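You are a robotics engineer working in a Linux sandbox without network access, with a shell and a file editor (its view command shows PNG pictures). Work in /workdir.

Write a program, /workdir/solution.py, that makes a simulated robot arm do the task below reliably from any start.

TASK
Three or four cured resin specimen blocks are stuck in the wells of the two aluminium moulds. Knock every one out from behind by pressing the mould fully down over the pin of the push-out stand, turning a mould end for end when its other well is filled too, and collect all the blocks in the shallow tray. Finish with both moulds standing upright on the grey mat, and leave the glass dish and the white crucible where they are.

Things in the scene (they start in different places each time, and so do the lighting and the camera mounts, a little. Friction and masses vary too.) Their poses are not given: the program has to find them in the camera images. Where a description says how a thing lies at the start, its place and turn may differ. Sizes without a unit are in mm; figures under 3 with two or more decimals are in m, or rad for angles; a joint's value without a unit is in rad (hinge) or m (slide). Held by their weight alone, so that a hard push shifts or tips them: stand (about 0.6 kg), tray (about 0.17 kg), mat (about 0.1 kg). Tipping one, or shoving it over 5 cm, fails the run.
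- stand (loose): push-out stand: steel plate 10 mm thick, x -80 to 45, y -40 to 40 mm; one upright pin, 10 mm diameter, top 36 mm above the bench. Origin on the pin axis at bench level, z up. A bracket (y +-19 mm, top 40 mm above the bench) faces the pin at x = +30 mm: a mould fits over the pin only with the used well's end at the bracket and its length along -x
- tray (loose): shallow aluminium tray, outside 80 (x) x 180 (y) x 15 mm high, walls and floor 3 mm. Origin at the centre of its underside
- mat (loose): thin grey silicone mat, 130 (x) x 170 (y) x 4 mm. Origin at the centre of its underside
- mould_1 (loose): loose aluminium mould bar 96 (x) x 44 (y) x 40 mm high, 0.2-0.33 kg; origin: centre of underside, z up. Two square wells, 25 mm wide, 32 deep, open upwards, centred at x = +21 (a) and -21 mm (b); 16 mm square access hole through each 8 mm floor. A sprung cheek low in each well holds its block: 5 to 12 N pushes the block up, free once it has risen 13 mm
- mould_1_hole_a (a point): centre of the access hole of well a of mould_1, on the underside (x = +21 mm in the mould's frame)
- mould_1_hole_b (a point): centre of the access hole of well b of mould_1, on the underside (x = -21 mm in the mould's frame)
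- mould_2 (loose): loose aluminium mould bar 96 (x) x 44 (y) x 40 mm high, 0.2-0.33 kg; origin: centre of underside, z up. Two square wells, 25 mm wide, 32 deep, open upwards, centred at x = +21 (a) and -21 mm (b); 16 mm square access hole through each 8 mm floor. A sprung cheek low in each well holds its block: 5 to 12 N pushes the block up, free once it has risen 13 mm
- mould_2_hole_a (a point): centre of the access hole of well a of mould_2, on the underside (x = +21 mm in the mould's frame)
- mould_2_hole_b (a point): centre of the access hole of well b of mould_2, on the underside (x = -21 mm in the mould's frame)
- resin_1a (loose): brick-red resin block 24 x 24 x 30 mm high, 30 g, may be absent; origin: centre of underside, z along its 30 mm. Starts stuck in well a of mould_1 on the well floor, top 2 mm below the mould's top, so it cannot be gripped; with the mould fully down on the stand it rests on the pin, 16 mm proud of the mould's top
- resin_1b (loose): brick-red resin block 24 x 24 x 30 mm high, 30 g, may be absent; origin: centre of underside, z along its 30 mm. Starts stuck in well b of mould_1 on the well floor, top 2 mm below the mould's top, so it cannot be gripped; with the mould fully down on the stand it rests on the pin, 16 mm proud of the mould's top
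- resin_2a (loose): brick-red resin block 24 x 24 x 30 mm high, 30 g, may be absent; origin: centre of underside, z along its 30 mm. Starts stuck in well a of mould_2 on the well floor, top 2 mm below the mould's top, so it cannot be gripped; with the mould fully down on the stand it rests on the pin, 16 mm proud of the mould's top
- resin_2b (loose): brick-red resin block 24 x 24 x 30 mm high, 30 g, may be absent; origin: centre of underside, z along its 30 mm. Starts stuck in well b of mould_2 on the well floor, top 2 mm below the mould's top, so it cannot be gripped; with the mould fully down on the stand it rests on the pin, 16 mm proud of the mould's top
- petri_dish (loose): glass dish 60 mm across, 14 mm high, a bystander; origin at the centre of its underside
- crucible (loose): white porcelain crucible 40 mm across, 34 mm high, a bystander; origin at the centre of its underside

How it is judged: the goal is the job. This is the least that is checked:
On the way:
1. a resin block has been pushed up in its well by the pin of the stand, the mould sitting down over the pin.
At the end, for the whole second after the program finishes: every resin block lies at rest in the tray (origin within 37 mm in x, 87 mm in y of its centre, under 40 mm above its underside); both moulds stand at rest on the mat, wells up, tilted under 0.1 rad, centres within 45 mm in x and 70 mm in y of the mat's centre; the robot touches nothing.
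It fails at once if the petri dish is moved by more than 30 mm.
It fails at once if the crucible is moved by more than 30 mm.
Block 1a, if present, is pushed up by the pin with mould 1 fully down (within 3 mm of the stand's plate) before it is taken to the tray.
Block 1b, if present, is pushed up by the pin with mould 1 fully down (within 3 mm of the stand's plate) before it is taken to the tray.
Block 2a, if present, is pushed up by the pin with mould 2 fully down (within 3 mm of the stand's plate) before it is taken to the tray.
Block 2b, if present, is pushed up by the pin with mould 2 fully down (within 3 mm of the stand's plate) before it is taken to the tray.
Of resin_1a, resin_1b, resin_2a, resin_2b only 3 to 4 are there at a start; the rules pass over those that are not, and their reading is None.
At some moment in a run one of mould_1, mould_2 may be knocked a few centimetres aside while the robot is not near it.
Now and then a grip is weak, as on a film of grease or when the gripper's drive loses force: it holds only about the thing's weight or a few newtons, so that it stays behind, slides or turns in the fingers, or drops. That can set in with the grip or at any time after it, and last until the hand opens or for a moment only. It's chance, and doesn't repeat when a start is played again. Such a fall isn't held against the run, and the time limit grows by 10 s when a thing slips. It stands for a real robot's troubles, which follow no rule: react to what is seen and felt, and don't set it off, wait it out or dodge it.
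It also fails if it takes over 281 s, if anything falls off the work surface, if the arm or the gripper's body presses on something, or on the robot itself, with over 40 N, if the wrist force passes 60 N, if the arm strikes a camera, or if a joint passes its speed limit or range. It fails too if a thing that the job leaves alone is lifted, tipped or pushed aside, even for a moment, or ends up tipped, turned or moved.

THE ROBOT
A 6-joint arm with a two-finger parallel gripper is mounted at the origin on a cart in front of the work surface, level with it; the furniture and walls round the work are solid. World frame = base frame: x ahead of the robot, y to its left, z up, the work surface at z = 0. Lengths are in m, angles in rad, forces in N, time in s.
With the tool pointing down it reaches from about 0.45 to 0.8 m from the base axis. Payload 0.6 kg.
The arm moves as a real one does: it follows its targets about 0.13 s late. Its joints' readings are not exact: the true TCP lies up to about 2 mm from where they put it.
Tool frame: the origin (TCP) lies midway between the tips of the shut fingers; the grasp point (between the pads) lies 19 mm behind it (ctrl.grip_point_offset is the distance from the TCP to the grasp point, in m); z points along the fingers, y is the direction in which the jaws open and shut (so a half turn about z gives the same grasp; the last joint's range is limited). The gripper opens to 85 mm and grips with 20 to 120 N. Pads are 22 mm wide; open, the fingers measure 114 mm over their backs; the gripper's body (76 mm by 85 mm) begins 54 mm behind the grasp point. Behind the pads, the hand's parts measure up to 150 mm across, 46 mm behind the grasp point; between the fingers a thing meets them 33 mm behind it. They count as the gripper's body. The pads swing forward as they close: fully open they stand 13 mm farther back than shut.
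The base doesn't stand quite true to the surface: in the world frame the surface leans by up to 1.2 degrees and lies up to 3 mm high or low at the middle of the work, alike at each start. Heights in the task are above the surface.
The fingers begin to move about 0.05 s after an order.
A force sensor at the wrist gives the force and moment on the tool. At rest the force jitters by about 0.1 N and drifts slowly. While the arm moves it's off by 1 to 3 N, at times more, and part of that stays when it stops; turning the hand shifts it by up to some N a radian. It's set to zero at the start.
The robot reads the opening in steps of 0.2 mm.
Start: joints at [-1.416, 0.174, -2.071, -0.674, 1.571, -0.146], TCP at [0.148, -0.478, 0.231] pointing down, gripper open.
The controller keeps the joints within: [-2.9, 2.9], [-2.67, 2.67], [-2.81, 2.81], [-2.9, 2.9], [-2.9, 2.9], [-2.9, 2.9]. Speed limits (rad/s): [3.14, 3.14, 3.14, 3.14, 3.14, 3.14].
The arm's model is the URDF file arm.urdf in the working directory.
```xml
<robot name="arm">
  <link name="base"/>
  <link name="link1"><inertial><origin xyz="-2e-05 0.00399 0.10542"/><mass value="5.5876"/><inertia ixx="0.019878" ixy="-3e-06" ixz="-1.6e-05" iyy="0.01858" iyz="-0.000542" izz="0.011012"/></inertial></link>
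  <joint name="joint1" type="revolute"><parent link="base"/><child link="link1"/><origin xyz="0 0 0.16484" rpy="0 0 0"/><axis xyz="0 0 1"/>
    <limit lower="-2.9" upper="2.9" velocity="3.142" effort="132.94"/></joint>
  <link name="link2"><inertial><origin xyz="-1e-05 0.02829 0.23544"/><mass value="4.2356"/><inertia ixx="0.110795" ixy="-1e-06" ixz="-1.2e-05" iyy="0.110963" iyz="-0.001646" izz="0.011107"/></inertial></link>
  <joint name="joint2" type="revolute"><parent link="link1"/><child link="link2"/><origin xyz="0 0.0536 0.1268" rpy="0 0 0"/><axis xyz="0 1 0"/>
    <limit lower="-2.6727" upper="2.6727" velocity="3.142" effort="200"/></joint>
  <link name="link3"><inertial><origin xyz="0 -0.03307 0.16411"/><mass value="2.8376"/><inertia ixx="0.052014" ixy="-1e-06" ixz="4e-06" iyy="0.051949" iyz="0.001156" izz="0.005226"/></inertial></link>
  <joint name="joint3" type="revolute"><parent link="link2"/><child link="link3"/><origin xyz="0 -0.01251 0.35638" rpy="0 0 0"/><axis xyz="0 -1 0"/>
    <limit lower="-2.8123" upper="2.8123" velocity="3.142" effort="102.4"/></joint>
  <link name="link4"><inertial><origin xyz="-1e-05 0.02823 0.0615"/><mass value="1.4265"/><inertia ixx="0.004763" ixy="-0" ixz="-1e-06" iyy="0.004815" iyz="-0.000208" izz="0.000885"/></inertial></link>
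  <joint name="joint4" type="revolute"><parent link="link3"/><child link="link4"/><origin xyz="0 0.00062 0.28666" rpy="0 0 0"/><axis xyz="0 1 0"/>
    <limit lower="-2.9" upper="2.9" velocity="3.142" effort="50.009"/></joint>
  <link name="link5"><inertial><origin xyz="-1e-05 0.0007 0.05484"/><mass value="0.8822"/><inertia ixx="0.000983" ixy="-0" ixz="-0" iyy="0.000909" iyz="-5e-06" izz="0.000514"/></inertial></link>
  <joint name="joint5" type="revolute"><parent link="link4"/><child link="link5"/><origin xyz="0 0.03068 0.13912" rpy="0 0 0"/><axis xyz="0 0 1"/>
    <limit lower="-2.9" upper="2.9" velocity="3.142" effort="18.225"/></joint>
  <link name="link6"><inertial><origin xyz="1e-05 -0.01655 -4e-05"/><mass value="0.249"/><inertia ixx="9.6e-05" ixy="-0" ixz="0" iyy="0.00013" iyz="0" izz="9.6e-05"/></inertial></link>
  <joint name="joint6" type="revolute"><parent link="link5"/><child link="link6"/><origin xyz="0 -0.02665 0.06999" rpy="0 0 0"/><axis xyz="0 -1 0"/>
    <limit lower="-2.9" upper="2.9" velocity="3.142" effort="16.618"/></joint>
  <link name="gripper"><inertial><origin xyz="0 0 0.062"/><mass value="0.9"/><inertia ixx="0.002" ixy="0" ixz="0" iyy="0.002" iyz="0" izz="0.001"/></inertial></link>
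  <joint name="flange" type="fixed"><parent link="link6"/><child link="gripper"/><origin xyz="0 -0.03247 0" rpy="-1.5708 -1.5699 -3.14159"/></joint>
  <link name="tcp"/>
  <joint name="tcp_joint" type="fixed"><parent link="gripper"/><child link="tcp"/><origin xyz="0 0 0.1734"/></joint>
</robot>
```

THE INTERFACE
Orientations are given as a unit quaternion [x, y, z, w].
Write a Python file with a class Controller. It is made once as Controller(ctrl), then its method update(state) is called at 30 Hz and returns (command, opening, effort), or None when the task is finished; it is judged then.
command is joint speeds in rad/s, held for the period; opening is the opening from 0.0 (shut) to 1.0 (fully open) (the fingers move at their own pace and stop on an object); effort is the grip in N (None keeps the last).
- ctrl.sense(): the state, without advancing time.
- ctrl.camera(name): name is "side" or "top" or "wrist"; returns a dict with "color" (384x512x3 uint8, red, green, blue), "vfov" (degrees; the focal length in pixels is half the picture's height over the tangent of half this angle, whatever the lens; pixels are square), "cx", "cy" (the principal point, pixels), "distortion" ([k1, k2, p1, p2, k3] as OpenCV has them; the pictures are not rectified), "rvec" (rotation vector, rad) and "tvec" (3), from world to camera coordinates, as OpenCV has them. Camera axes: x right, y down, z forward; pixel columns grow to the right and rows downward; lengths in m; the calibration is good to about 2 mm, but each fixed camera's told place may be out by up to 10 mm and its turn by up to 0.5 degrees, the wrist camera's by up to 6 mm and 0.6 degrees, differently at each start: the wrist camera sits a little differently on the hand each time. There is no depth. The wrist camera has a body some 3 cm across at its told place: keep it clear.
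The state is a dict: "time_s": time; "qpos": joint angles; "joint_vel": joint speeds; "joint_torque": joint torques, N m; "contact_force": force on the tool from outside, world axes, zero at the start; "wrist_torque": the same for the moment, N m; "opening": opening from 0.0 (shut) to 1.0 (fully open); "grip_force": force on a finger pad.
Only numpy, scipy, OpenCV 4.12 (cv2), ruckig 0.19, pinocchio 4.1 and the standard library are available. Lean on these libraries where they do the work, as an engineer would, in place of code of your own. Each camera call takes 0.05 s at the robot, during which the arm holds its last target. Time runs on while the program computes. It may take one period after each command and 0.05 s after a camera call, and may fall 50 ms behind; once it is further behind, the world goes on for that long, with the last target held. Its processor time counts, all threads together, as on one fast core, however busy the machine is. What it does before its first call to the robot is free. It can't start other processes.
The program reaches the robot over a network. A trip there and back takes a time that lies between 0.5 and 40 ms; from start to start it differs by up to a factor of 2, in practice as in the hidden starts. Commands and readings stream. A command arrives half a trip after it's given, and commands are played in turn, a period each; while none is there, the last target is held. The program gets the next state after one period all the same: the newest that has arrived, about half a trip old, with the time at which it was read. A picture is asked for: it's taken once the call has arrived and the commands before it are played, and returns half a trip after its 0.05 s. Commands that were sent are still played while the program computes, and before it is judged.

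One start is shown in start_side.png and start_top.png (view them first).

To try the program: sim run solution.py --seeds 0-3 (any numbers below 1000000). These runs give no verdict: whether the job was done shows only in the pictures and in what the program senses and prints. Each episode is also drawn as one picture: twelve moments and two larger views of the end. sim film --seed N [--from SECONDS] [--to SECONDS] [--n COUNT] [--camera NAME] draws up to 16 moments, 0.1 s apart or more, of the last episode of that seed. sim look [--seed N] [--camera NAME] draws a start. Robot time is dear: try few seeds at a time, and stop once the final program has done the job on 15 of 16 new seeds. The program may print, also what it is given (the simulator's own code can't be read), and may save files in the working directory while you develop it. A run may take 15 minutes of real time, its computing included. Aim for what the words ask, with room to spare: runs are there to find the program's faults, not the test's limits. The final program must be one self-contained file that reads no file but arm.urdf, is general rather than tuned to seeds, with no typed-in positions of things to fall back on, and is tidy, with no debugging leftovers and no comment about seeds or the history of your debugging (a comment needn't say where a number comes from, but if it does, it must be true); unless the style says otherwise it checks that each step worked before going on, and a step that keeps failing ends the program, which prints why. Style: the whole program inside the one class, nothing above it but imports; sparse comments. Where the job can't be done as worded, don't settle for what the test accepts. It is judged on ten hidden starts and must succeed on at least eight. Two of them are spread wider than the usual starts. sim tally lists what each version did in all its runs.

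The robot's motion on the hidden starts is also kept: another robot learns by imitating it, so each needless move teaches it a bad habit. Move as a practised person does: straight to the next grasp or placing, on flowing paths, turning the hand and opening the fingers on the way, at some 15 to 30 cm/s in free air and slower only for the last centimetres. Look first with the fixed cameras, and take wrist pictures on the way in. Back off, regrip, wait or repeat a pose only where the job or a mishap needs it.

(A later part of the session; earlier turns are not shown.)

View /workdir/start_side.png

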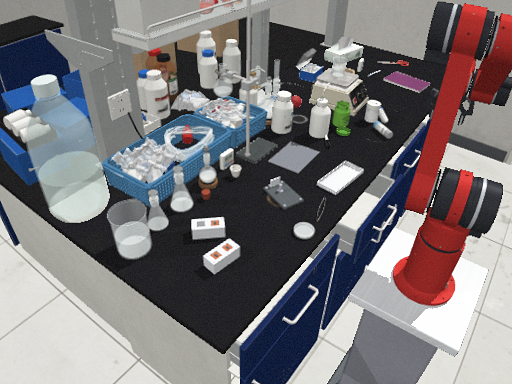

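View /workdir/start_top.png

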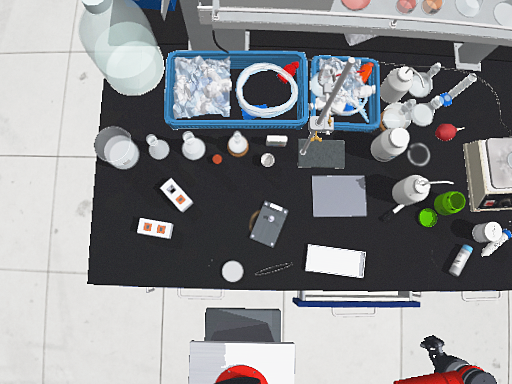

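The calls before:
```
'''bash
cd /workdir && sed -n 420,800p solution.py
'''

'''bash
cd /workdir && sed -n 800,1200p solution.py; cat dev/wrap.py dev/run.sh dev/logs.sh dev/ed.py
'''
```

```text
            self.body[body] = self.body[body] * pin.exp6(change)
        return True

    def support(self, point, moulds=()):
        """Height of what lies under a point of the surface frame."""
        tops = [("stand", -0.0175, 0.0625, 0.04, self.PLATE), ("mat", 0, 0.065, 0.085, self.MAT),
                ("tray", 0, 0.04, 0.09, self.TRAY_FLOOR)] + [(name, 0, 0.048, 0.022, 0.04) for name in moulds]
        height = 0.0
        for name, middle, half_x, half_y, top in tops:
            x, y, _ = self.apply(self.body[name].inverse(), point)
            if abs(x - middle) < half_x and abs(y) < half_y:
                height = max(height, top + (self.body[name].translation[2] if name in moulds else 0))
        return height

    def levelled(self, pose):
        return self.pose(*pose.translation[:2], self.support(pose.translation), self.yaw(pose))

    def track(self, picture, name, reach=0.07):
        """Updates a thing's pose from a picture, looking about for it if it does not fit where expected."""
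        fit = self.fit_expected(picture, name)
        if fit.quality >= 0.75:
            if self.absorb(picture, name, fit):
                return True
            self.loosen(name, self.GRIPPED if name == self.held else self.PLACED)
            if self.absorb(picture, name, self.fit_expected(picture, name, fit.pose)):
                return True
        if fit.count < 30 and name != self.lost:
            return False
        rival = max(self.rivals(picture, name, reach), key=lambda rival: rival.quality, default=None)
        better = rival is not None and rival.quality >= max(0.65, fit.quality + 0.1)
        if not better and self.absorb(picture, name, fit):
            return True
        if rival is None or rival.quality < 0.65:
            return False
        if not self.absorb(picture, name, self.fit_expected(picture, name, rival.pose)):
            pose = self.parent(picture, name).inverse() * rival.pose
            if rival.sigmas is self.RESTING:
                pose = self.levelled(pose) if name in self.MOULDS else self.pose(*pose.translation[:2], 0, self.yaw(pose))
            self.reset(name, pose, rival.sigmas)
            self.absorb(picture, name, self.fit_expected(picture, name, rival.pose))
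            if name in self.MOULDS:
                self.match_wells(picture, name)
        return True

    def rivals(self, picture, name, reach):
        """Fits of other poses that a thing may have taken."""
        last, model, parent = self.body[name], self.models[name], self.parent(picture, name)
        if name == self.held:
            return [self.fit_freely(picture, name, self.anneal(picture, model, parent * last, self.SLIPPED), self.SLIPPED)]
        if name not in self.MOULDS:
            turns = self.yaw(last) + np.radians(np.arange(-9, 10, 3))
            return [self.fit_freely(picture, name, parent * guess, self.RESTING)
                    for guess in self.search(picture, model, last.translation, 0.035, 0.0, turns, 2)]
        other = (self.body["surface"].inverse() * self.world(self.other(name))).translation
        turns = self.yaw(last) + np.radians(np.arange(-90, 90, 6))
        guesses = [self.levelled(guess) for guess in self.search(
            picture, model, last.translation, reach, last.translation[2], turns, 3)
            if np.linalg.norm((guess.translation - other)[:2]) > 0.03]
        fits = [self.fit_freely(picture, name, parent * guess, self.RESTING) for guess in guesses]
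        if name == self.lost and picture.camera == "wrist" and all(fit.quality < 0.8 for fit in fits):
            guesses += self.search(picture, model, last.translation, reach, 0.025, turns, 2)
            fits += [self.fit_freely(picture, name, self.anneal(picture, model, parent * guess, self.TUMBLED), self.TUMBLED)
                     for guess in (last, *guesses)]
        return fits

    def resin_share(self, picture, name, end):
        ring = np.array([(x, y, 0.039) for x in (-0.008, 0, 0.008) for y in (-0.008, 0, 0.008) if x or y])
        points = self.apply(self.world(name, picture.hand), ring + (end * self.WELL, 0, 0))
        return np.mean(self.sample(picture.warmth, self.project(picture, points)) > 110)

    def match_wells(self, picture, name):
        """A mould found anew may be end for end."""
        filled = self.wells(name)
        if len(filled) == 1 and self.resin_share(picture, name, -filled[0]) > self.resin_share(picture, name, filled[0]) + 0.4:
            self.filled[name] = {end: not full for end, full in self.filled[name].items()}

    def resin_blobs(self, picture, known=()):
        """Resin-coloured patches within reach as (place, radius), leaving out the known ones."""
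        hue = (picture.red - picture.green) / np.maximum(picture.red - picture.blue, 1)
        mask = np.float32((picture.warmth > 130) & (hue > 0.5) & (hue < 0.85))
        corner, cell, height = np.array([0.28, -0.56]), 0.002, 0.02
        plan = np.uint8(self.plan_view(picture, mask, corner, (260, 560), cell, height) > 0.4)
        plan = cv2.morphologyEx(plan, cv2.MORPH_CLOSE, np.ones((5, 5), np.uint8))
        for place, radius in known:
            centre = (self.along_sight(picture, place, height)[:2] - corner) / cell
            cv2.circle(plan, tuple(int(n) for n in centre), int(radius / cell), 0, -1)
        plan = cv2.morphologyEx(plan, cv2.MORPH_OPEN, np.ones((5, 5), np.uint8))
        _, _, stats, centres = cv2.connectedComponentsWithStats(plan)
        return [(np.r_[corner + centre * cell, height], cell * np.sqrt(area / np.pi))
                for centre, area in zip(centres[1:], stats[1:, cv2.CC_STAT_AREA]) if area > 45]

    def along_sight(self, picture, point, height):
        """Where the line of sight through a point of the surface frame is at a given height."""
        eye = (self.body["surface"].inverse() * self.eye(picture)).translation
        return eye + (point - eye) * (eye[2] - height) / (eye[2] - point[2])

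    def other(self, name):
        return self.MOULDS[1 - self.MOULDS.index(name)]

    def calibrate_wrist(self, picture):
        """The open fingers in the wrist picture show how the camera sits on the hand."""
        self.held = "fingers"
        self.reset("fingers", self.pose(), [0.0003] * 3 + [0.005] * 3)
        guesses = [self.parent(picture, "fingers") * self.pose(*shift)
                   for shift in itertools.product((0, -0.0045, 0.0045), repeat=3)]
        fit = max((self.fit_expected(picture, "fingers", guess) for guess in guesses), key=lambda fit: fit.quality)
        seen = self.absorb(picture, "fingers", self.fit_expected(picture, "fingers", fit.pose))
        self.held = None
        return seen

    def survey(self):
        """Finds everything within the arm's reach in the fixed cameras."""
        top, side = self.snap("top"), self.snap("side")
        if not self.calibrate_wrist(self.snap("wrist")):
            print("The fingers were not recognised; going on with the wrist camera's told place")
        turns = np.radians(np.arange(0, 180, 5))

        def find(name, count):
            return self.search(top, self.models[name], (0.55, 0.0), (0.25, 0.55), 0.0, turns, count)

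        def likeness(stand):
            bracket, plate = (self.sample(top.blue, self.project(top, self.apply(stand, list(itertools.product(
                xs, (-0.012, 0, 0.012), [z]))))).mean() for xs, z in (((0.033, 0.036, 0.039), 0.025), ((-0.06, -0.03), 0.01)))
            fit = self.fit_freely(top, "stand", self.parent(top, "stand") * stand, self.RESTING)
            return fit.quality + np.clip((bracket - plate) / 100, -1, 0.6)

        for name in ("tray", "mat"):
            self.reset(name, find(name, 1)[0], self.RESTING)
        about_plate = self.pose(-0.035, yaw=np.pi)
        self.reset("stand", max((way for pose in find("stand", 10) for way in (pose, pose * about_plate)), key=likeness),
                   self.RESTING)
        for pose in find(self.MOULDS[0], 6):
            apart = all(np.linalg.norm(pose.translation - self.body[name].translation) > 0.04 for name in self.filled)
            if apart and len(self.filled) < 2:
                name = self.MOULDS[len(self.filled)]
                self.reset(name, pose, self.RESTING)
                self.filled[name] = {end: bool(self.resin_share(top, name, end) > 0.4) for end in (1, -1)}
                if not self.wells(name):
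                    del self.filled[name]
        if len(self.filled) < 2:
            raise self.Mishap("two filled moulds were not found")
        for name in ("stand", "mat", "tray", *self.MOULDS):
            self.absorb(top, name, self.fit_expected(top, name))
        for name in ("mat", "tray", "stand"):
            guess = self.search(side, self.models[name], self.body[name].translation, 0.035, 0.0, [self.yaw(self.body[name])], 1)[0]
            self.absorb(side, name, self.fit_expected(side, name, self.parent(side, name) * guess))
        self.decoys = [(place, radius + 0.015) for picture in (top, side)
                       for place, radius in self.resin_blobs(picture, self.stuck_resin())]
        self.map_clutter((top, side))

    def map_clutter(self, pictures):
        """For three heights (mm), the distance to the nearest column that is unlike the dark bench all the way up."""
        def plan(picture, image, height):
            return self.plan_view(picture, image, self.GRID_CORNER, self.GRID_CELLS, self.GRID_CELL, height)

        def cover(points, value):
            cells = np.int32((points[:, :2] - self.GRID_CORNER) / self.GRID_CELL + 0.5)
            cv2.fillConvexPoly(standing, cv2.convexHull(cells), value)

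        masks = []
        for picture in pictures:
            bright = np.max([picture.red, picture.green, picture.blue], axis=0)
            masks.append(np.float32(bright > np.percentile(plan(picture, bright, 0.0), 25) + 30))
        standing, self.clutter = np.zeros(self.GRID_CELLS[::-1], np.uint8), {}
        bench = cv2.erode(np.uint8(plan(pictures[0], masks[0], 0.0) < 0.5), np.ones((5, 5), np.uint8))
        self.bench_outline = cv2.convexHull(np.float32(np.argwhere(bench)[:, ::-1] * self.GRID_CELL + self.GRID_CORNER))
        cover(self.bench_outline[:, 0], 1)
        for name in ("stand", "tray", "mat", *self.MOULDS):
            outline = self.models[name].coarse[:, :3]
            cover(self.apply(self.body[name], outline + 0.012 * np.sign(outline)), 0)
        for height in range(10, 140, 10):
            for picture, mask in zip(pictures, masks):
                standing &= plan(picture, cv2.dilate(mask, np.ones((3, 3), np.uint8)), height / 1000) > 0.5
            if height in (10, 70, 130):
                _, labels, stats, _ = cv2.connectedComponentsWithStats(standing)
                free = (standing == 0) | (stats[labels, cv2.CC_STAT_AREA] < 22)
                self.clutter[height] = cv2.distanceTransform(np.uint8(free), cv2.DIST_L2, 3) * self.GRID_CELL

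    def clearance(self, point, height):
        i, j = np.clip((point[:2] - self.GRID_CORNER) / self.GRID_CELL + 0.5, 0, np.subtract(self.GRID_CELLS, 1)).astype(int)
        return self.clutter[height][j, i]

    def crowding(self, hand):
        """How far (m) the camera and the knuckles would come into the margin round the bench's tall clutter."""
        parts = ((0.085, -0.012, 130, 0.035), (0, 0.065, 70, 0.022), (0, -0.065, 70, 0.022))
        return sum(max(0.0, margin - self.clearance(self.apply(hand, (x, y, 0)), height)) for x, y, height, margin in parts)

    # ---- motion: the height and the rest (x, y, wrist twist, pitch, roll) follow separate Ruckig profiles

    def heading(self, x, y):
        return np.arctan2(y, x) - np.arcsin(self.shoulder_offset / np.hypot(x, y))

    def twist(self, hand):
        """The last joint's angle for a hand pose."""
        return self.wrap(self.heading(*hand.translation[:2]) - self.yaw(hand))

    def coordinates(self, hand):
        roll, pitch, _ = pin.rpy.matrixToRpy(hand.rotation)
        return [*hand.translation[:2], np.clip(self.twist(hand), -2.88, 2.88), pitch, roll]

    def profile(self, start, speed, acceleration, jerk):
        goal = ruckig.InputParameter(len(start))
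        goal.current_position = goal.target_position = start
        goal.max_velocity, goal.max_acceleration, goal.max_jerk = speed, acceleration, jerk
        return SimpleNamespace(planner=ruckig.Ruckig(len(start), self.DT), goal=goal,
                               now=ruckig.OutputParameter(len(start)), left=0.0)

    def start_motion(self):
        # The arm's own target begins at the start joints; the first readings sag away from them.
        self.target = np.array(self.START)
        hand = self.forward(self.target) * self.flip
        self.shoulder_offset = hand.translation[:2] @ (-np.sin(self.target[0]), np.cos(self.target[0]))
        self.level = self.profile(self.coordinates(hand), [0.3, 0.3, 2.0, 0.6, 0.6],
                                  [0.8, 0.8, 6.0, 2.0, 2.0], [6.0, 6.0, 40.0, 15.0, 15.0])
        self.height = self.profile([hand.translation[2]], [0.2], [1.0], [10.0])

    def servo(self):
        if self.target is None:
            return np.zeros(6)
        self.forces = [*self.forces[-11:], self.state["contact_force"][2]]
        for profile in (self.level, self.height):
            try:
                profile.planner.update(profile.goal, profile.now)
            except ruckig.RuckigError:
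                profile.goal.synchronization = ruckig.Synchronization.No
                profile.planner.update(profile.goal, profile.now)
            profile.now.pass_to_input(profile.goal)
            profile.left = max(0.0, profile.now.trajectory.duration - profile.now.time)
        x, y, twist, pitch, roll = self.level.goal.current_position
        goal = self.pose(x, y, self.z(), self.heading(x, y) - twist, pitch, roll) * self.flip
        q = self.target.copy()
        for _ in range(3):
            error = pin.log6(self.forward(q).inverse() * goal).vector
            jacobian = pin.computeFrameJacobian(self.arm, self.arm_data, q, self.tcp)
            q += np.linalg.solve(jacobian.T @ jacobian + 1e-5 * np.eye(6), jacobian.T @ error)
        q = np.clip(q, self.arm.lowerPositionLimit + 0.02, self.arm.upperPositionLimit - 0.02)
        speeds = (q - self.target) / self.DT
        speeds /= max(1.0, np.abs(speeds).max() / 2.4)
        self.target += speeds * self.DT
        return speeds

    def z(self):
        return self.height.goal.current_position[0]

    def head(self, hand):
        goal = self.level.goal
        goal.target_position = self.coordinates(hand)
        way = np.abs(np.subtract(goal.target_position, goal.current_position)[:2])
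        if np.linalg.norm(way) > 0.08:
            goal.max_velocity = [*np.maximum(0.3 * way / np.linalg.norm(way), 0.1), *goal.max_velocity[2:]]
        goal.synchronization = ruckig.Synchronization.Phase
        self.level.left = np.inf

    def climb(self, z, speed=0.2, end_speed=0.0):
        goal = self.height.goal
        goal.target_position, goal.target_velocity, goal.max_velocity = [z], [end_speed], [speed]
        self.height.left = np.inf

    def halt_descent(self):
        goal, z = self.height.goal, self.hand().translation[2]
        goal.current_position, goal.current_velocity, goal.current_acceleration = [z], [0.0], [0.0]
        self.climb(z)

    def bench(self, point=None):
        """World height of the surface under a point, by default under the hand."""
        x, y = (self.hand().translation if point is None else point)[:2]
        return self.apply(self.body["surface"], (x, y, 0))[2]

    def until(self, done, seconds=10.0):
        for _ in range(round(seconds / self.DT)):
            if done():
                return True
            yield
        return False

    def wait(self, seconds):
        yield from self.until(lambda: False, seconds)

    def near(self, seconds):
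        yield from self.until(lambda: self.level.left <= seconds)

    def leave(self, cruise, clear, gently=0.0):
        """Rises towards the cruising height, and returns as soon as it is safe to move sideways."""
        bench, start = self.bench(), self.z()
        self.climb(bench + cruise, 0.07)
        yield from self.until(lambda: self.z() >= min(start + gently, bench + cruise - 0.002))
        self.climb(bench + cruise)
        yield from self.until(lambda: self.z() >= bench + min(clear, cruise - 0.002))

    def lower(self, z, speed, slow=None, seat=False, limit=lambda gap: 8.0):
        """Descends to z, watching the force; slow is (distance, speed) for the end of the way.

        With seat, it goes on until the load is felt to rest. Returns the gap to z that remains.
        """
        unloaded, gaps = np.median(self.forces), [np.inf] * 2
        stages = [(z - 0.004 * seat, slow[1] if slow else speed, 0.0)]
        if slow and self.z() > z + slow[0] + 0.002:
            stages.insert(0, (z + slow[0], speed, -slow[1]))
        for stage in stages:
            self.climb(*stage)
            while self.height.left > self.DT:
                yield
                gap, push = self.hand().translation[2] - z, self.state["contact_force"][2] - unloaded
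                gaps.append(gap)
                if push > limit(gap) or (seat and gap < 0.005 and push > 4.0 and gaps[-3] - gap < 0.0004):
                    self.halt_descent()
                    yield
                    return gap
        yield from self.until(lambda: self.hand().translation[2] - z < 0.0015, 0.3)
        return self.hand().translation[2] - z

    # ---- the fingers

    def open_to(self, width):
        self.opening = min(1.0, width / self.STROKE)

    def close_on(self, name, widths, effort):
        self.opening, self.effort = 0.0, effort
        yield from self.wait(0.15)
        last = np.inf
        while last - self.width() > 0.0005:
            last = self.width()
            yield from self.wait(2 * self.DT)
        if not widths[0] < self.width() < widths[1]:
            self.open_to(max(self.width(), widths[1]) + 0.012)
            self.lost = name
            raise self.Mishap(f"the fingers missed {name}")
        self.held, self.held_width = name, self.width()

    def let_go(self, sigmas=RESTING):
        """Notes that the held thing now lies under the hand, and opens the fingers."""
        name, pose = self.held, self.body["surface"].inverse() * self.world(self.held)
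        self.held = None
        self.reset(name, self.levelled(pose), sigmas)
        self.open_to(self.held_width + 0.012)

    def release(self):
        self.let_go(self.PLACED)
        yield
        self.glance()
        yield from self.until(lambda: self.width() > self.held_width + 0.005, 1.0)

    def glance(self):
        """Checks from above on the things that are away from the hand."""
        hand = self.hand().translation
        away = [name for name in (*self.MOULDS, "tray", "mat") if np.linalg.norm(self.world(name).translation - hand) > 0.15
                and not (name in self.MOULDS and self.pinned(name))]
        if away:
            picture = self.snap("top")
            for name in away:
                self.track(picture, name)

    # ---- where things are and where they go

    def wells(self, name):
        return [end for end, filled in self.filled[name].items() if filled]

    def hole(self, name, end):
        """An access hole's place in the stand's frame."""
        return self.apply(self.world("stand").inverse() * self.world(name), (end * self.WELL, 0, 0))

    def pinned(self, name):
        """The end of the mould whose hole has the pin in it, or 0."""
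        holes = {end: self.hole(name, end) for end in (1, -1)}
        return next((end for end, (x, y, z) in holes.items() if np.hypot(x, y) < 0.008 and z < 0.033), 0)

    def is_down(self, name):
        end = self.pinned(name)
        return bool(end) and self.hole(name, end)[2] < self.PLATE + 0.004

    def is_parked(self, name):
        pose = self.body["mat"].inverse() * self.body[name]
        return np.all(np.abs(pose.translation - (0, 0, self.MAT)) < (0.038, 0.064, 0.004)) and self.tilt(pose) < 0.06

    def on_pin(self, end):
        return self.world("stand") * self.pose(-self.WELL, 0, self.PLATE, 0 if end > 0 else np.pi)

    def turning(self, start, hand):
        """The cost of turning the wrist from a twist to a hand pose; infinite out of the joint's range."""
        twist = self.twist(hand)
        return abs(twist - start) if abs(twist) < self.WRIST_RANGE else np.inf
```

```text
        return abs(twist - start) if abs(twist) < self.WRIST_RANGE else np.inf

    def twist_now(self):
        return self.level.goal.current_position[2]

    def fingers_blocked(self, hand, width, name):
        """Whether open fingers, coming down to a pose, would meet a mould, the tray's rim or the stand."""
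        tips = self.apply(hand, list(itertools.product((-0.012, 0, 0.012), np.outer(
            (-1, 1), width / 2 + np.array([0, 0.008, 0.016])).flat, [0])))
        solids = [(mould, (0, 0, 0.02), (0.05, 0.024, 0.021)) for mould in self.MOULDS if mould != name]
        solids += [("stand", (0, 0, 0.018), (0.008, 0.008, 0.02)), ("stand", (0.037, 0, 0.02), (0.009, 0.021, 0.022)),
                   ("stand", (-0.0175, 0, 0), (0.064, 0.042, 0.011))]
        solids += [("tray", (side * 0.0385, 0, 0), (0.005, 0.092, 0.016)) for side in (-1, 1)]
        solids += [("tray", (0, side * 0.0885, 0), (0.042, 0.005, 0.016)) for side in (-1, 1)]
        return any(np.all(np.abs(self.apply(self.world(body).inverse(), tips) - middle) < half, axis=1).any()
                   for body, middle, half in solids)

    def mould_grip(self, name, width):
        """The best hand pose for a mould, given where the mould goes next."""
        def cost(grip):
            hand = self.world(name) * grip
            onward = [self.turning(self.twist(hand), self.on_pin(end) * grip) for end in self.wells(name)]
            return (self.turning(self.twist_now(), hand) + min([*onward, 9.0] if onward else [0.0])
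                    + 300 * self.crowding(hand) + 30 * self.fingers_blocked(hand, width, name)
                    + 200 * abs(grip.translation[0]))

        grips = [self.pose(x, 0, self.MOULD_GRIP, yaw) for x in (0, -0.012, 0.012, -0.025, 0.025) for yaw in (0, np.pi)]
        return min(grips, key=cost)

    def mat_slot(self, name):
        """The best place on the mat, in the mat's frame, for the held mould; None if there is no room."""
        other = self.body["mat"].inverse() * self.body[self.other(name)]
        first = np.linalg.norm(other.translation[:2]) > 0.14
        taken = (1000 * other.translation[:2], (96, 44), np.degrees(self.yaw(other)))
        mat, hand, grip, options = self.world("mat"), self.hand(), self.body[name].inverse(), []
        for x, y, yaw in itertools.product((0, -0.014, 0.014), (-0.052, -0.042, -0.03, 0.03, 0.042, 0.052), (0, np.pi)):
            shapes = [((1000 * x, 1000 * y), size, 0) for size in ((108, 60), (36, 100))]
            if any(cv2.rotatedRectangleIntersection(shape, taken)[0] for shape in shapes) or (first and abs(y) < 0.04):
                continue
            slot = self.pose(x, y, self.MAT, yaw)
            goal = mat * slot * grip
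            options.append((self.turning(self.twist_now(), goal) + 300 * self.crowding(goal) + 20 * abs(x)
                            + 10 * abs(y) + 5 * np.linalg.norm(goal.translation - hand.translation), slot))
        cost, slot = min(options, key=lambda option: option[0], default=(np.inf, None))
        return slot if np.isfinite(cost) else None

    # ---- steps of the job

    def look(self, *names):
        """One wrist picture, worked through over several periods. Returns the names found."""
        picture, found = self.snap("wrist"), []
        for name in names:
            if self.track(picture, name):
                found.append(name)
            yield
        return found

    def pass_over_stand(self):
        """The first swing, out of the start pose, leads over the stand and gives a close look at it."""
        self.head(self.world("stand"))
        self.climb(self.bench(self.world("stand").translation) + 0.13, 0.08)
        yield from self.near(0.5)

    def pick_mould(self, name):
        on_stand = bool(self.support(self.body[name].translation) == self.PLATE or self.pinned(name))
        width = 0.058 if on_stand else 0.066
        grip = self.mould_grip(name, width)

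        def goal():
            return self.world(name) * grip

        yield from self.leave(0.1, self.body[name].translation[2] + 0.045 if on_stand else 0.045)
        self.head(goal())
        self.climb(goal().translation[2] + (0.07 if on_stand else 0.1))
        self.open_to(width)
        if not self.stand_seen:
            stand = self.world("stand").translation
            yield from self.until(lambda: self.hand().translation[1] > stand[1] - 0.03 or self.level.left < 0.7)
            self.stand_seen = bool((yield from self.look("stand")))
        yield from self.near(0.2)
        expected = self.world(name).translation
        if not (yield from self.look(name)):
            yield from self.near(0)
            yield from self.wait(0.15)
            if not (yield from self.look(name)):
                self.lost = name
                raise self.Mishap(f"{name} is not where it was expected")
        askew = self.tilt(self.body[name]) > 0.1
        if askew:
            width = 0.075
        grip = self.mould_grip(name, width)
        self.open_to(width)
        self.head(goal())
        if np.linalg.norm(self.world(name).translation - expected) > 0.003:
            self.climb(goal().translation[2] + 0.045, 0.12)
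            yield from self.near(0.1)
            yield from self.look(name)
            self.head(goal())
        yield from self.near(0 if askew else 0.2)
        careful = askew or self.fingers_blocked(goal(), width + 0.01, name)
        if (yield from self.lower(goal().translation[2], 0.06 if careful else 0.12)) > 0.008:
            self.lost = name
            raise self.Mishap(f"the fingers met something on the way down to {name}")
        resting = self.world(name)
        if on_stand:
            self.loosen("stand", self.NUDGED)
        yield from self.close_on(name, (0.039, 0.048), 70.0)
        x, _, z = (self.hand().inverse() * resting).translation
        self.reset(name, self.pose(x, 0, z, self.yaw(grip)), self.GRIPPED)
        if not self.filled[name].get(self.pinned(name)):
            yield from self.leave(self.CARRY - z, self.CARRY - z - (0.022 if on_stand else 0.035), 0.012 * on_stand)

    def carry(self, name, place, *landmarks):
        """Takes the held mould over a place, checking on the way how it sits in the fingers."""
        def aim():
            goal = place() * self.body[name].inverse()
            self.head(goal)
            self.climb(self.bench(goal.translation) + self.CARRY + goal.translation[2] - place().translation[2])

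        aim()
        yield from self.near(0.55)
        self.loosen(name, (0.0003, 0, 0.0003, 0, 0.005, 0))
        yield from self.look(name, *landmarks)
        aim()

    def set_down(self, name, place):
        goal = place * self.body[name].inverse()
        self.head(goal)
        yield from self.near(0.15)
        gap = yield from self.lower(goal.translation[2], 0.12, (0.005, 0.02), seat=True)
        yield from self.release()
        if gap > 0.005:
            self.lost = name
            raise self.Mishap(f"{name} came to rest too high")

    def press(self, name):
        def goal():
            return self.on_pin(end) * self.body[name].inverse()

        end = self.pinned(name)
        if not self.filled[name].get(end):
            grip = self.body[name].inverse()
            end = min(self.wells(name), key=lambda end: self.turning(self.twist_now(), self.on_pin(end) * grip))
            if not np.isfinite(self.turning(0, goal())):
                yield from self.change_grip(name)
                return
            yield from self.carry(name, lambda: self.on_pin(end), "stand")
            yield from self.near(0.3)
            self.climb(goal().translation[2] + self.BRACKET - self.PLATE + 0.008, 0.06)
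            yield from self.near(0)
        if "stand" in (yield from self.look(name, "stand")):
            self.stand_seen = True
        if not self.stand_seen:
            raise self.Mishap("the stand is not where it was expected")
        self.head(goal())
        yield from self.near(0.1)
        gap = yield from self.lower(goal().translation[2], 0.04, (0.002, 0.015), seat=True,
                                    limit=lambda gap: 7.0 if gap > 0.022 else 22.0)
        self.loosen(name, (0.0005, 0, 0.001, 0, 0.02, 0))
        self.loosen("stand", self.NUDGED)
        seen = name in (yield from self.look(name, "stand"))
        if gap > 0.022 and self.hole(name, end)[2] > 0.033:
            self.loosen("stand", self.PLACED)
            yield from self.leave(self.CARRY + self.MOULD_GRIP, self.CARRY + self.MOULD_GRIP)
            raise self.Mishap(f"{name} did not go over the pin")
        down, pose = seen and self.is_down(name), self.body["surface"].inverse() * self.world(name)
        yield from self.release()
        if not down:
            self.reset(name, pose, self.TUMBLED)
            self.lost = name
            raise self.Mishap(f"{name} did not go fully down")

    def change_grip(self, name):
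        """The wrist cannot turn far enough: rests the mould across the back of the plate for a new grip."""
        def place():
            return self.world("stand") * self.pose(-0.057, 0, self.PLATE, yaw)

        yaw = min((-np.pi / 2, np.pi / 2), key=lambda yaw: self.turning(
            self.twist_now(), self.world("stand") * self.pose(-0.057, yaw=yaw) * self.body[name].inverse()))
        yield from self.carry(name, place, "stand")
        yield from self.set_down(name, place())

    def park(self, name):
        other = self.other(name)
        slot = self.mat_slot(name)
        if slot is not None:
            neighbours = [other] if self.is_parked(other) else []
            yield from self.carry(name, lambda: self.world("mat") * slot, *neighbours)
            slot = self.mat_slot(name)
        if slot is None:
            raise self.Mishap("there is no room on the mat")
        yield from self.set_down(name, self.world("mat") * slot)

    def nearest_way(self, hand):
        return min((hand, hand * self.pose(yaw=np.pi)), key=lambda way: self.turning(self.twist_now(), way))

    def grip_block(self, block, widths):
        self.reset("block", self.body["surface"].inverse() * block, self.RESTING)
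        yield from self.close_on("block", widths, 30.0)
        depth = (self.hand().inverse() * block).translation[2]
        self.body["block"] = self.pose(z=depth)
        yield from self.leave(self.CARRY + 0.005 - depth, 0.053 - depth, 0.011)

    def take_block(self, name):
        end = self.pinned(name)
        block = self.world(name) * self.pose(end * self.WELL, 0, self.PIN - self.PLATE)
        goal = self.nearest_way(block * self.pose(z=self.BLOCK_GRIP))
        self.head(goal)
        if self.z() > goal.translation[2] + 0.005:
            self.open_to(0.05)
            yield from self.near(0.1)
            yield from self.lower(goal.translation[2], 0.08)
        else:
            self.climb(goal.translation[2])
            yield from self.until(lambda: self.level.left + self.height.left == 0)
        self.filled[name][end] = False
        yield from self.grip_block(block, (0.02, 0.028))

    def drop_block(self):
        def room(spot):
            return min([1.0] + [np.abs(np.subtract(spot, block) / (0.03, 0.055)).max() for block in self.stored])

        def goal():
            return self.nearest_way(self.world("tray") * self.pose(*spot, self.TRAY_FLOOR) * self.body["block"].inverse())

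        spot = max(itertools.product((0.016, -0.016), (-0.036, 0.036, 0.0, -0.064, 0.064)), key=room)
        self.head(goal())
        yield from self.near(0.35)
        crowded = room(spot) < 1
        yield from self.lower(goal().translation[2] + 0.001, 0.15, (0.035 if crowded else 0.012, 0.05), limit=lambda gap: 6.0)
        yield from self.release()
        self.stored.append(spot)

    # ---- after a mishap

    def look_down(self, point, twist):
        """Takes a wrist picture from well above a point."""
        x, y = point[:2] * np.clip(np.hypot(*point[:2]), 0.42, 0.72) / np.hypot(*point[:2])
        yield from self.leave(0.14, 0.085)
        self.head(self.pose(x, y, 0, self.heading(x, y) - twist))
        self.open_to(self.STROKE)
        yield from self.until(lambda: self.level.left + self.height.left == 0)
        yield from self.wait(0.15)
        return self.snap("wrist")

    def recover(self):
        """Looks down on where the lost thing was last, and finds it again."""
        name, twist = self.lost, self.twist_now()
        if self.unseen:
            twist -= np.copysign(1.5, twist)
        self.unseen = False
        last = self.world(name).translation
        self.head(self.hand())
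        picture = yield from self.look_down(last, twist)
        self.loosen("stand", self.NUDGED)
        self.track(picture, "stand")
        if name == "block":
            yield from self.recover_block(picture)
            return
        if self.track(picture, name, 0.1):
            self.lost = None
            return
        model, pose = self.find_overturned(picture, name, 0.1)
        if model:
            yield from self.roll_over(name, model, pose)
            raise self.Mishap(f"{name} had fallen over")
        self.unseen = True
        self.track(self.snap("top"), name, 0.25)
        raise self.Mishap(f"{name} cannot be found")

    def find_overturned(self, picture, name, reach):
        """The model and the level pose of a mould on its side or upside down; Nones if there is none."""
        parent, found = self.parent(picture, name), [(0.65, None, None)]
        other = self.body[self.other(name)].translation
        for model, bonus in ((self.on_side, 0.0), (self.upside_down, 0.1)):
            for guess in self.search(picture, model, self.body[name].translation, reach, 0.0, np.radians(np.arange(0, 180, 6)), 3):
                if np.linalg.norm(guess.translation - other) > 0.035:
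                    start = parent * self.levelled(guess)
                    for start, sigmas in ((start, self.RESTING), (self.anneal(picture, model, start, self.TUMBLED), self.TUMBLED)):
                        fit = self.fit_freely(picture, name, start, sigmas, model)
                        found.append((fit.quality + bonus - 0.1 * (sigmas is self.TUMBLED), model, parent.inverse() * fit.pose))
        return max(found, key=lambda option: option[0])[1:]

    def wells_side(self, name, pose):
        """Views one flank of a mould on its side. Returns the pose anew, and the sign of the y that the wells face."""
        side = min((1, -1), key=lambda side: self.turning(self.twist_now(), pose * self.pose(yaw=side * np.pi / 2)))
        view = self.body["surface"] * pose * self.pose(0, side * 0.04, 0, side * np.pi / 2)
        picture = yield from self.look_down(view.translation, self.twist(view))
        parent = self.parent(picture, name)
        fit = self.fit_freely(picture, name, parent * pose, self.TUMBLED, self.on_side)
        pose = parent.inverse() * fit.pose if fit.quality > 0.6 else pose

        def rims(half):
            points = [(well + edge + step, side * 0.02, z) for step in (-0.0015, 0.0015) for well in (-self.WELL, self.WELL)
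                      for edge in (-half, half) for z in (0.018, 0.022, 0.026)]
            grey = self.sample(picture.blue, self.project(picture, self.apply(self.body["surface"] * pose, points)))
            return np.abs(np.subtract(*np.split(grey, 2))).mean()

        return pose, side if rims(0.0125) > rims(0.008) else -side

    def free_place(self, name, side):
        """A level pose with room for the hand to lean towards the given side (in y)."""
        things = [(self.body[self.other(name)], 0.055), (self.body["stand"] * self.pose(-0.0175), 0.075),
                  (self.body["mat"], 0.1), (self.body["tray"], 0.1)]

        def room(place):
            points = self.apply(place, [(0, side * y, 0) for y in (-0.03, 0.02, 0.07, 0.12)])
            gaps = [self.clearance(point, 10) for point in points]
            gaps += [np.linalg.norm(point - pose.translation) - radius for point in points for pose, radius in things]
            gaps.append(cv2.pointPolygonTest(self.bench_outline, tuple(place.translation[:2]), True) - 0.04)
            return min(*gaps, 0.07) - 0.02 * np.linalg.norm(place.translation - self.hand().translation)

        spots = [(r * np.cos(a), r * np.sin(a)) for r in (0.46, 0.5, 0.54, 0.58) for a in np.radians(np.arange(-60, 61, 3))]
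        return max((self.pose(x, y, 0, self.heading(x, y)) for x, y in spots), key=room)

    def roll_over(self, name, model, pose):
        """Gives a fallen mould a quarter turn: leans it past its tipping point on free bench and lets it drop."""
        facing = 1
        if model is self.on_side:
            pose, facing = yield from self.wells_side(name, pose)
        self.reset(name, self.levelled(pose), self.RESTING)
        grips = [self.pose(x, 0, model.height - 0.018, yaw) for x in (0, -0.012, 0.012, -0.025, 0.025) for yaw in (0, np.pi)]
        lying = self.body["surface"] * pose

        def cost(grip):
            hand = lying * grip
            return (self.turning(self.twist_now(), hand) + 300 * self.crowding(hand) + 200 * abs(grip.translation[0])
                    + 30 * self.fingers_blocked(hand, 0.066, name))

        grip = min(grips, key=cost)
        self.head(lying * grip)
        self.open_to(0.066)
        self.climb((lying * grip).translation[2] + 0.05)
        yield from self.near(0)
        if (yield from self.lower((lying * grip).translation[2], 0.06)) > 0.008:
            return
        yield from self.close_on(name, (0.035, 0.048), 70.0)
        self.body[name] = grip.inverse()
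        facing *= np.sign(grip.rotation[0, 0])
        place = self.body["surface"] * self.free_place(name, -facing)
        edge = self.pose(-grip.translation[0] * grip.rotation[0, 0], -facing * self.held_width / 2, -grip.translation[2])
        goal = place * self.pose(0, -facing * 0.02, 0.004, roll=facing * np.radians(56)) * edge.inverse()
        yield from self.leave(0.09, 0.07)
        self.head(self.pose(*goal.translation[:2], 0, self.yaw(goal)))
        yield from self.near(0.3)
        self.head(goal)
        yield from self.near(0.2)
        yield from self.lower(goal.translation[2], 0.08, (0.012, 0.025), limit=lambda gap: 6.0)
        self.held = None
        self.reset(name, self.levelled(self.body["surface"].inverse() * place * self.pose(0, -facing * 0.04)), self.RESTING)
        self.open_to(self.held_width + 0.016)
        self.climb(self.z() + 0.005)
        yield from self.wait(0.15)
        self.head(place * self.pose(0, -facing * 0.05) * place.inverse() * goal)
        yield from self.near(0)
        self.head(self.pose(*self.level.goal.target_position[:2], 0, self.yaw(goal)))
        yield from self.leave(0.14, 0.1)

    def stuck_resin(self):
        return [(self.apply(self.body[name], (end * self.WELL, 0, 0.038)), 0.02)
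                for name in self.MOULDS for end in self.wells(name)]

    def find_block(self, picture):
        """The patch of resin nearest to the lost block's last place that nothing else explains."""
        stored = [(self.apply(self.body["tray"], (x, y, 0.02)), 0.023) for x, y in self.stored]
        places = [place for place, radius in self.resin_blobs(picture, self.decoys + self.stuck_resin() + stored)
                  if radius < 0.024]
        distances = [np.linalg.norm(place - self.body["block"].translation) for place in places]
        return places[np.argmin(distances)] if places and min(distances) < 0.2 else None

    def locate_block(self, picture, place):
        """The pose and height of a standing or lying block that best explains a patch of resin."""
        parent, fits = self.parent(picture, "block"), []
        tops = [self.body[name].translation[2] + self.MOULD[2] for name in self.MOULDS]
        for lift in {0.0, self.MAT, self.PLATE, self.PIN, *tops}:
            centre = self.along_sight(picture, place, lift + 0.02)
            on_pin = np.linalg.norm((centre - self.body["stand"].translation)[:2]) < 0.01
            if abs(lift - self.support(centre, self.MOULDS)) > 0.002 and not (on_pin and lift == self.PIN):
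                continue
            fits.append((0.3 + lift, self.pose(*centre[:2], lift), self.BLOCK))
            for model in self.block_shapes:
                guess = parent * self.search(picture, model, centre, 0.012, lift, np.radians(np.arange(0, 180, 10)), 1)[0]
                flat = self.fit_freely(picture, "block", guess, self.RESTING, model)
                pose = parent.inverse() * flat.pose
                fits.append((flat.quality, self.pose(*pose.translation[:2], lift, self.yaw(pose)), model.height))
                askew = self.fit_freely(picture, "block", self.anneal(
                    picture, model, guess, np.multiply(self.TUMBLED, 0.5)), self.TUMBLED, model)
                fits.append((askew.quality - 0.25, parent.inverse() * askew.pose, model.height))
        return max(fits, key=lambda fit: fit[0], default=(0, self.pose(*place[:2], self.PLATE), self.BLOCK))[1:]

    def recover_block(self, picture):
        for name in self.MOULDS:
            if self.pinned(name):
                self.track(picture, name, 0.02)
        place = self.find_block(picture)
        close = place is not None and np.linalg.norm((place - self.body["block"].translation)[:2]) < 0.07
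        for camera in ("top", "side"):
            if place is None:
                place = self.find_block(self.snap(camera))
        if place is None:
            self.unseen = True

np.set_printoptions(suppress=True)
import pickle, time, os, traceback
Base = Controller
class Controller(Base):
    FAULTS = __FAULTS__
    def __init__(s, ctrl):
        s.raws=[];s.trace=[];s.fits=[];s.lines=[];s.slow=[];s.phase=[];s.saved=False
        outer=s
        class Tap:
            def camera(_,n):
                r=ctrl.camera(n);outer.raws.append((n,r,outer.state));return r
        super().__init__(Tap())
        s.tag=f'{os.getpid()}'
        for n in ('pick_mould','press','change_grip','park','take_block','drop_block','lower','close_on','recover','pick_stray','roll_over','set_down'):
            if hasattr(s,n): s.wrapgen(n)
    def press(s,name):
        F=s.FAULTS;i=getattr(s,'f_i',0)
        if i<len(F) and F[i][0]=='TIP' and not s.pinned(name):
            s.f_i=i+1;s.f_after=s.state['time_s'];sg=F[i][1];P=s.body['surface']*s.free_place(name,-sg);s.say('!!INJECT tip')
            s.head(P);yield from s.near(0);s.head(P*s.pose(roll=sg*1.1));yield from s.near(0);s.climb(s.bench()+.045);yield from s.wait(.6)
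            s.lost=name;s.let_go();yield from s.wait(.2);s.head(P*s.pose(0,-sg*.05,roll=sg*1.1));yield from s.near(0);s.climb(.12);yield from s.wait(.5);s.head(P);yield from s.near(0)
            raise s.Mishap('tipped')
        yield from super().press(name)
    def say(s,*a): s.lines.append(f"{s.state['time_s']:6.2f} "+' '.join(str(x) for x in a))
    def wrapgen(s,n):
        f=getattr(s,n)
        def g(*a,**k):
            if n not in('lower','close_on'): s.say('>>',n,*[x for x in a if isinstance(x,str)])
            s.phase.append((n,s.state['time_s']));i0=len(s.trace)
            try: r=yield from f(*a,**k)
            except s.Mishap as e:
                if len(s.phase)==1: s.say('!!MISHAP',e)
                raise
            finally: s.phase.pop()
            if n=='lower':
                F=np.array([t['contact_force'] for t in s.trace[i0:]]+[s.state['contact_force']]);s.say('   lower gap %.1f'%(r*1e3),'Fz',F[:,2].max().round(1),'Fxy',np.abs(F[:,:2]-F[0,:2]).max().round(1),'xyerr',((s.hand().translation[:2]-s.level.goal.current_position[:2])*1e3).round(1))
            if n=='close_on': s.say('   width %.1f'%(s.width()*1e3),s.state['grip_force'])
            return r
        setattr(s,n,g)
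    def snap(s,c):
        p=super().snap(c);p.idx=len(s.raws)-1;return p
    def fit(s,picture,name,model,guess,spread,anchor=None):
        r=super().fit(picture,name,model,guess,spread,anchor);s.lastfit=r;return r
    def track(s,picture,name,*a):
        t=time.process_time();state=({k:v.homogeneous for k,v in s.body.items()},s.cov.copy(),s.held,{k:dict(v) for k,v in s.filled.items()});n=len(s.fits)
        ok=super().track(picture,name,*a)
        if n==len(s.fits): s.say(f'      #{picture.idx} {picture.camera} {name} none q={s.lastfit.quality:.2f} n={s.lastfit.count}');s.fits.append((picture.idx,name,s.lastfit.pose.homogeneous,s.lastfit.quality,ok,state))
        return ok
    def reset(s,name,pose,sig):
        super().reset(name,pose,sig)
        if hasattr(s,'state') and sig in (s.TUMBLED,s.SLIPPED,s.RESTING) and name!='block' and s.state['time_s']>0: s.say('      !!reset',name,(pose.translation*1e3).round(0),np.degrees(pin.rpy.matrixToRpy(pose.rotation)).round(0))
    def absorb(s,picture,name,guess):
        b=s.world(name,picture.hand);state=({k:v.homogeneous for k,v in s.body.items()},s.cov.copy(),s.held,{k:dict(v) for k,v in s.filled.items()})
        ok=super().absorb(picture,name,guess);a=s.world(name,picture.hand);r=guess
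        s.fits.append((picture.idx,name,r.pose.homogeneous,r.quality,ok,state))
        s.say(f'      #{picture.idx} {picture.camera} {name} {"OK" if ok else "--"} q={r.quality:.2f} n={r.count}',('d='+str(((a.translation-b.translation)*1e3).round(1))+' dyaw=%.1f'%np.degrees(s.wrap(s.yaw(a)-s.yaw(b)))) if ok else '',
              ('held '+str((s.body[name].translation*1e3).round(1))+str(np.degrees(pin.rpy.matrixToRpy(s.body[name].rotation)).round(1))) if name==s.held and ok else '')
        return ok
    def update(s,state):
        t=time.process_time()
        try: r=super().update(state)
        except Exception:
            print(traceback.format_exc());r=None
        dt=time.process_time()-t
        if dt>.045:s.slow.append((round(state['time_s'],1),round(dt*1e3)))
        s.trace.append(dict(state,q=None if s.target is None else s.target.copy(),op=s.opening,held=s.held))
        if r is not None and s.FAULTS: r=s.fault(r)
        if r is None or (state['time_s']>270 and not s.saved):
            s.saved=True
            for k in ('wrist','top','surface'): s.say(k,(s.body[k].translation*1e3).round(1),np.degrees(pin.rpy.matrixToRpy(s.body[k].rotation)).round(2))
            for k in s.MOULDS: s.say(k,'on mat',((s.body['mat'].inverse()*s.body[k]).translation*1e3).round(0))
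            s.say('slow',s.slow)
            s.snap('top');s.snap('side')
            open(f'/workdir/data/log_{s.tag}.txt','w').write('\n'.join(s.lines)+'\n')
            pickle.dump((s.raws,s.trace,s.fits),open(f'/workdir/data/run_{s.tag}.pkl','wb'))
            print('tag',s.tag,'collected',len(s.stored),'slow',s.slow);print('\n'.join(l for l in s.lines if '!!' in l))
        return r
    def fault(s,r):
        F=s.FAULTS;now=s.state['time_s']
        if getattr(s,'f_until',0)>now: return r[0],s.f_open,r[2]
        if not hasattr(s,'f_i'): s.f_i=0;s.f_after=0
        if s.f_i<len(F) and s.held and s.phase and s.phase[0][1]>s.f_after:
            ph,cond,dur=F[s.f_i]
            st=s.apply(s.world('stand').inverse(),s.world(s.held).translation)
            if s.phase[0][0]==ph and eval(cond,dict(t=now-s.phase[0][1],x=st[0],y=st[1],z=st[2],left=s.level.left,abs=abs)):
                s.f_i+=1;s.f_after=now;s.f_until=now+dur;s.f_open=(s.width()+.008)/.085;s.say('!!INJECT',ph,cond)
        return r
#!/bin/bash
cd /workdir; (cat solution.py; sed "s/__FAULTS__/${2:-[]}/" dev/wrap.py) > dev/dev.py; sim run dev/dev.py --seeds $1
#!/bin/bash
for t in "$@"; do echo "== $t"; grep -E '!!| -- |none|lower|on mat|surface|wrist \[|change_grip' data/log_$t.txt | grep -v 'lower gap [01]\..* Fz [0-4]\.' ; done
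s=open('/workdir/solution.py').read()
def rep(a,b,n=1):
    global s
    assert a in s,a
    s=s.replace(a,b) if n==0 else s.replace(a,b,n)
def between(a,b,new):
    global s
    i=s.index(a);j=s.index(b,i) if b else len(s);s=s[:i]+new+s[j:]
def save(): open('/workdir/solution.py','w').write(s)
```

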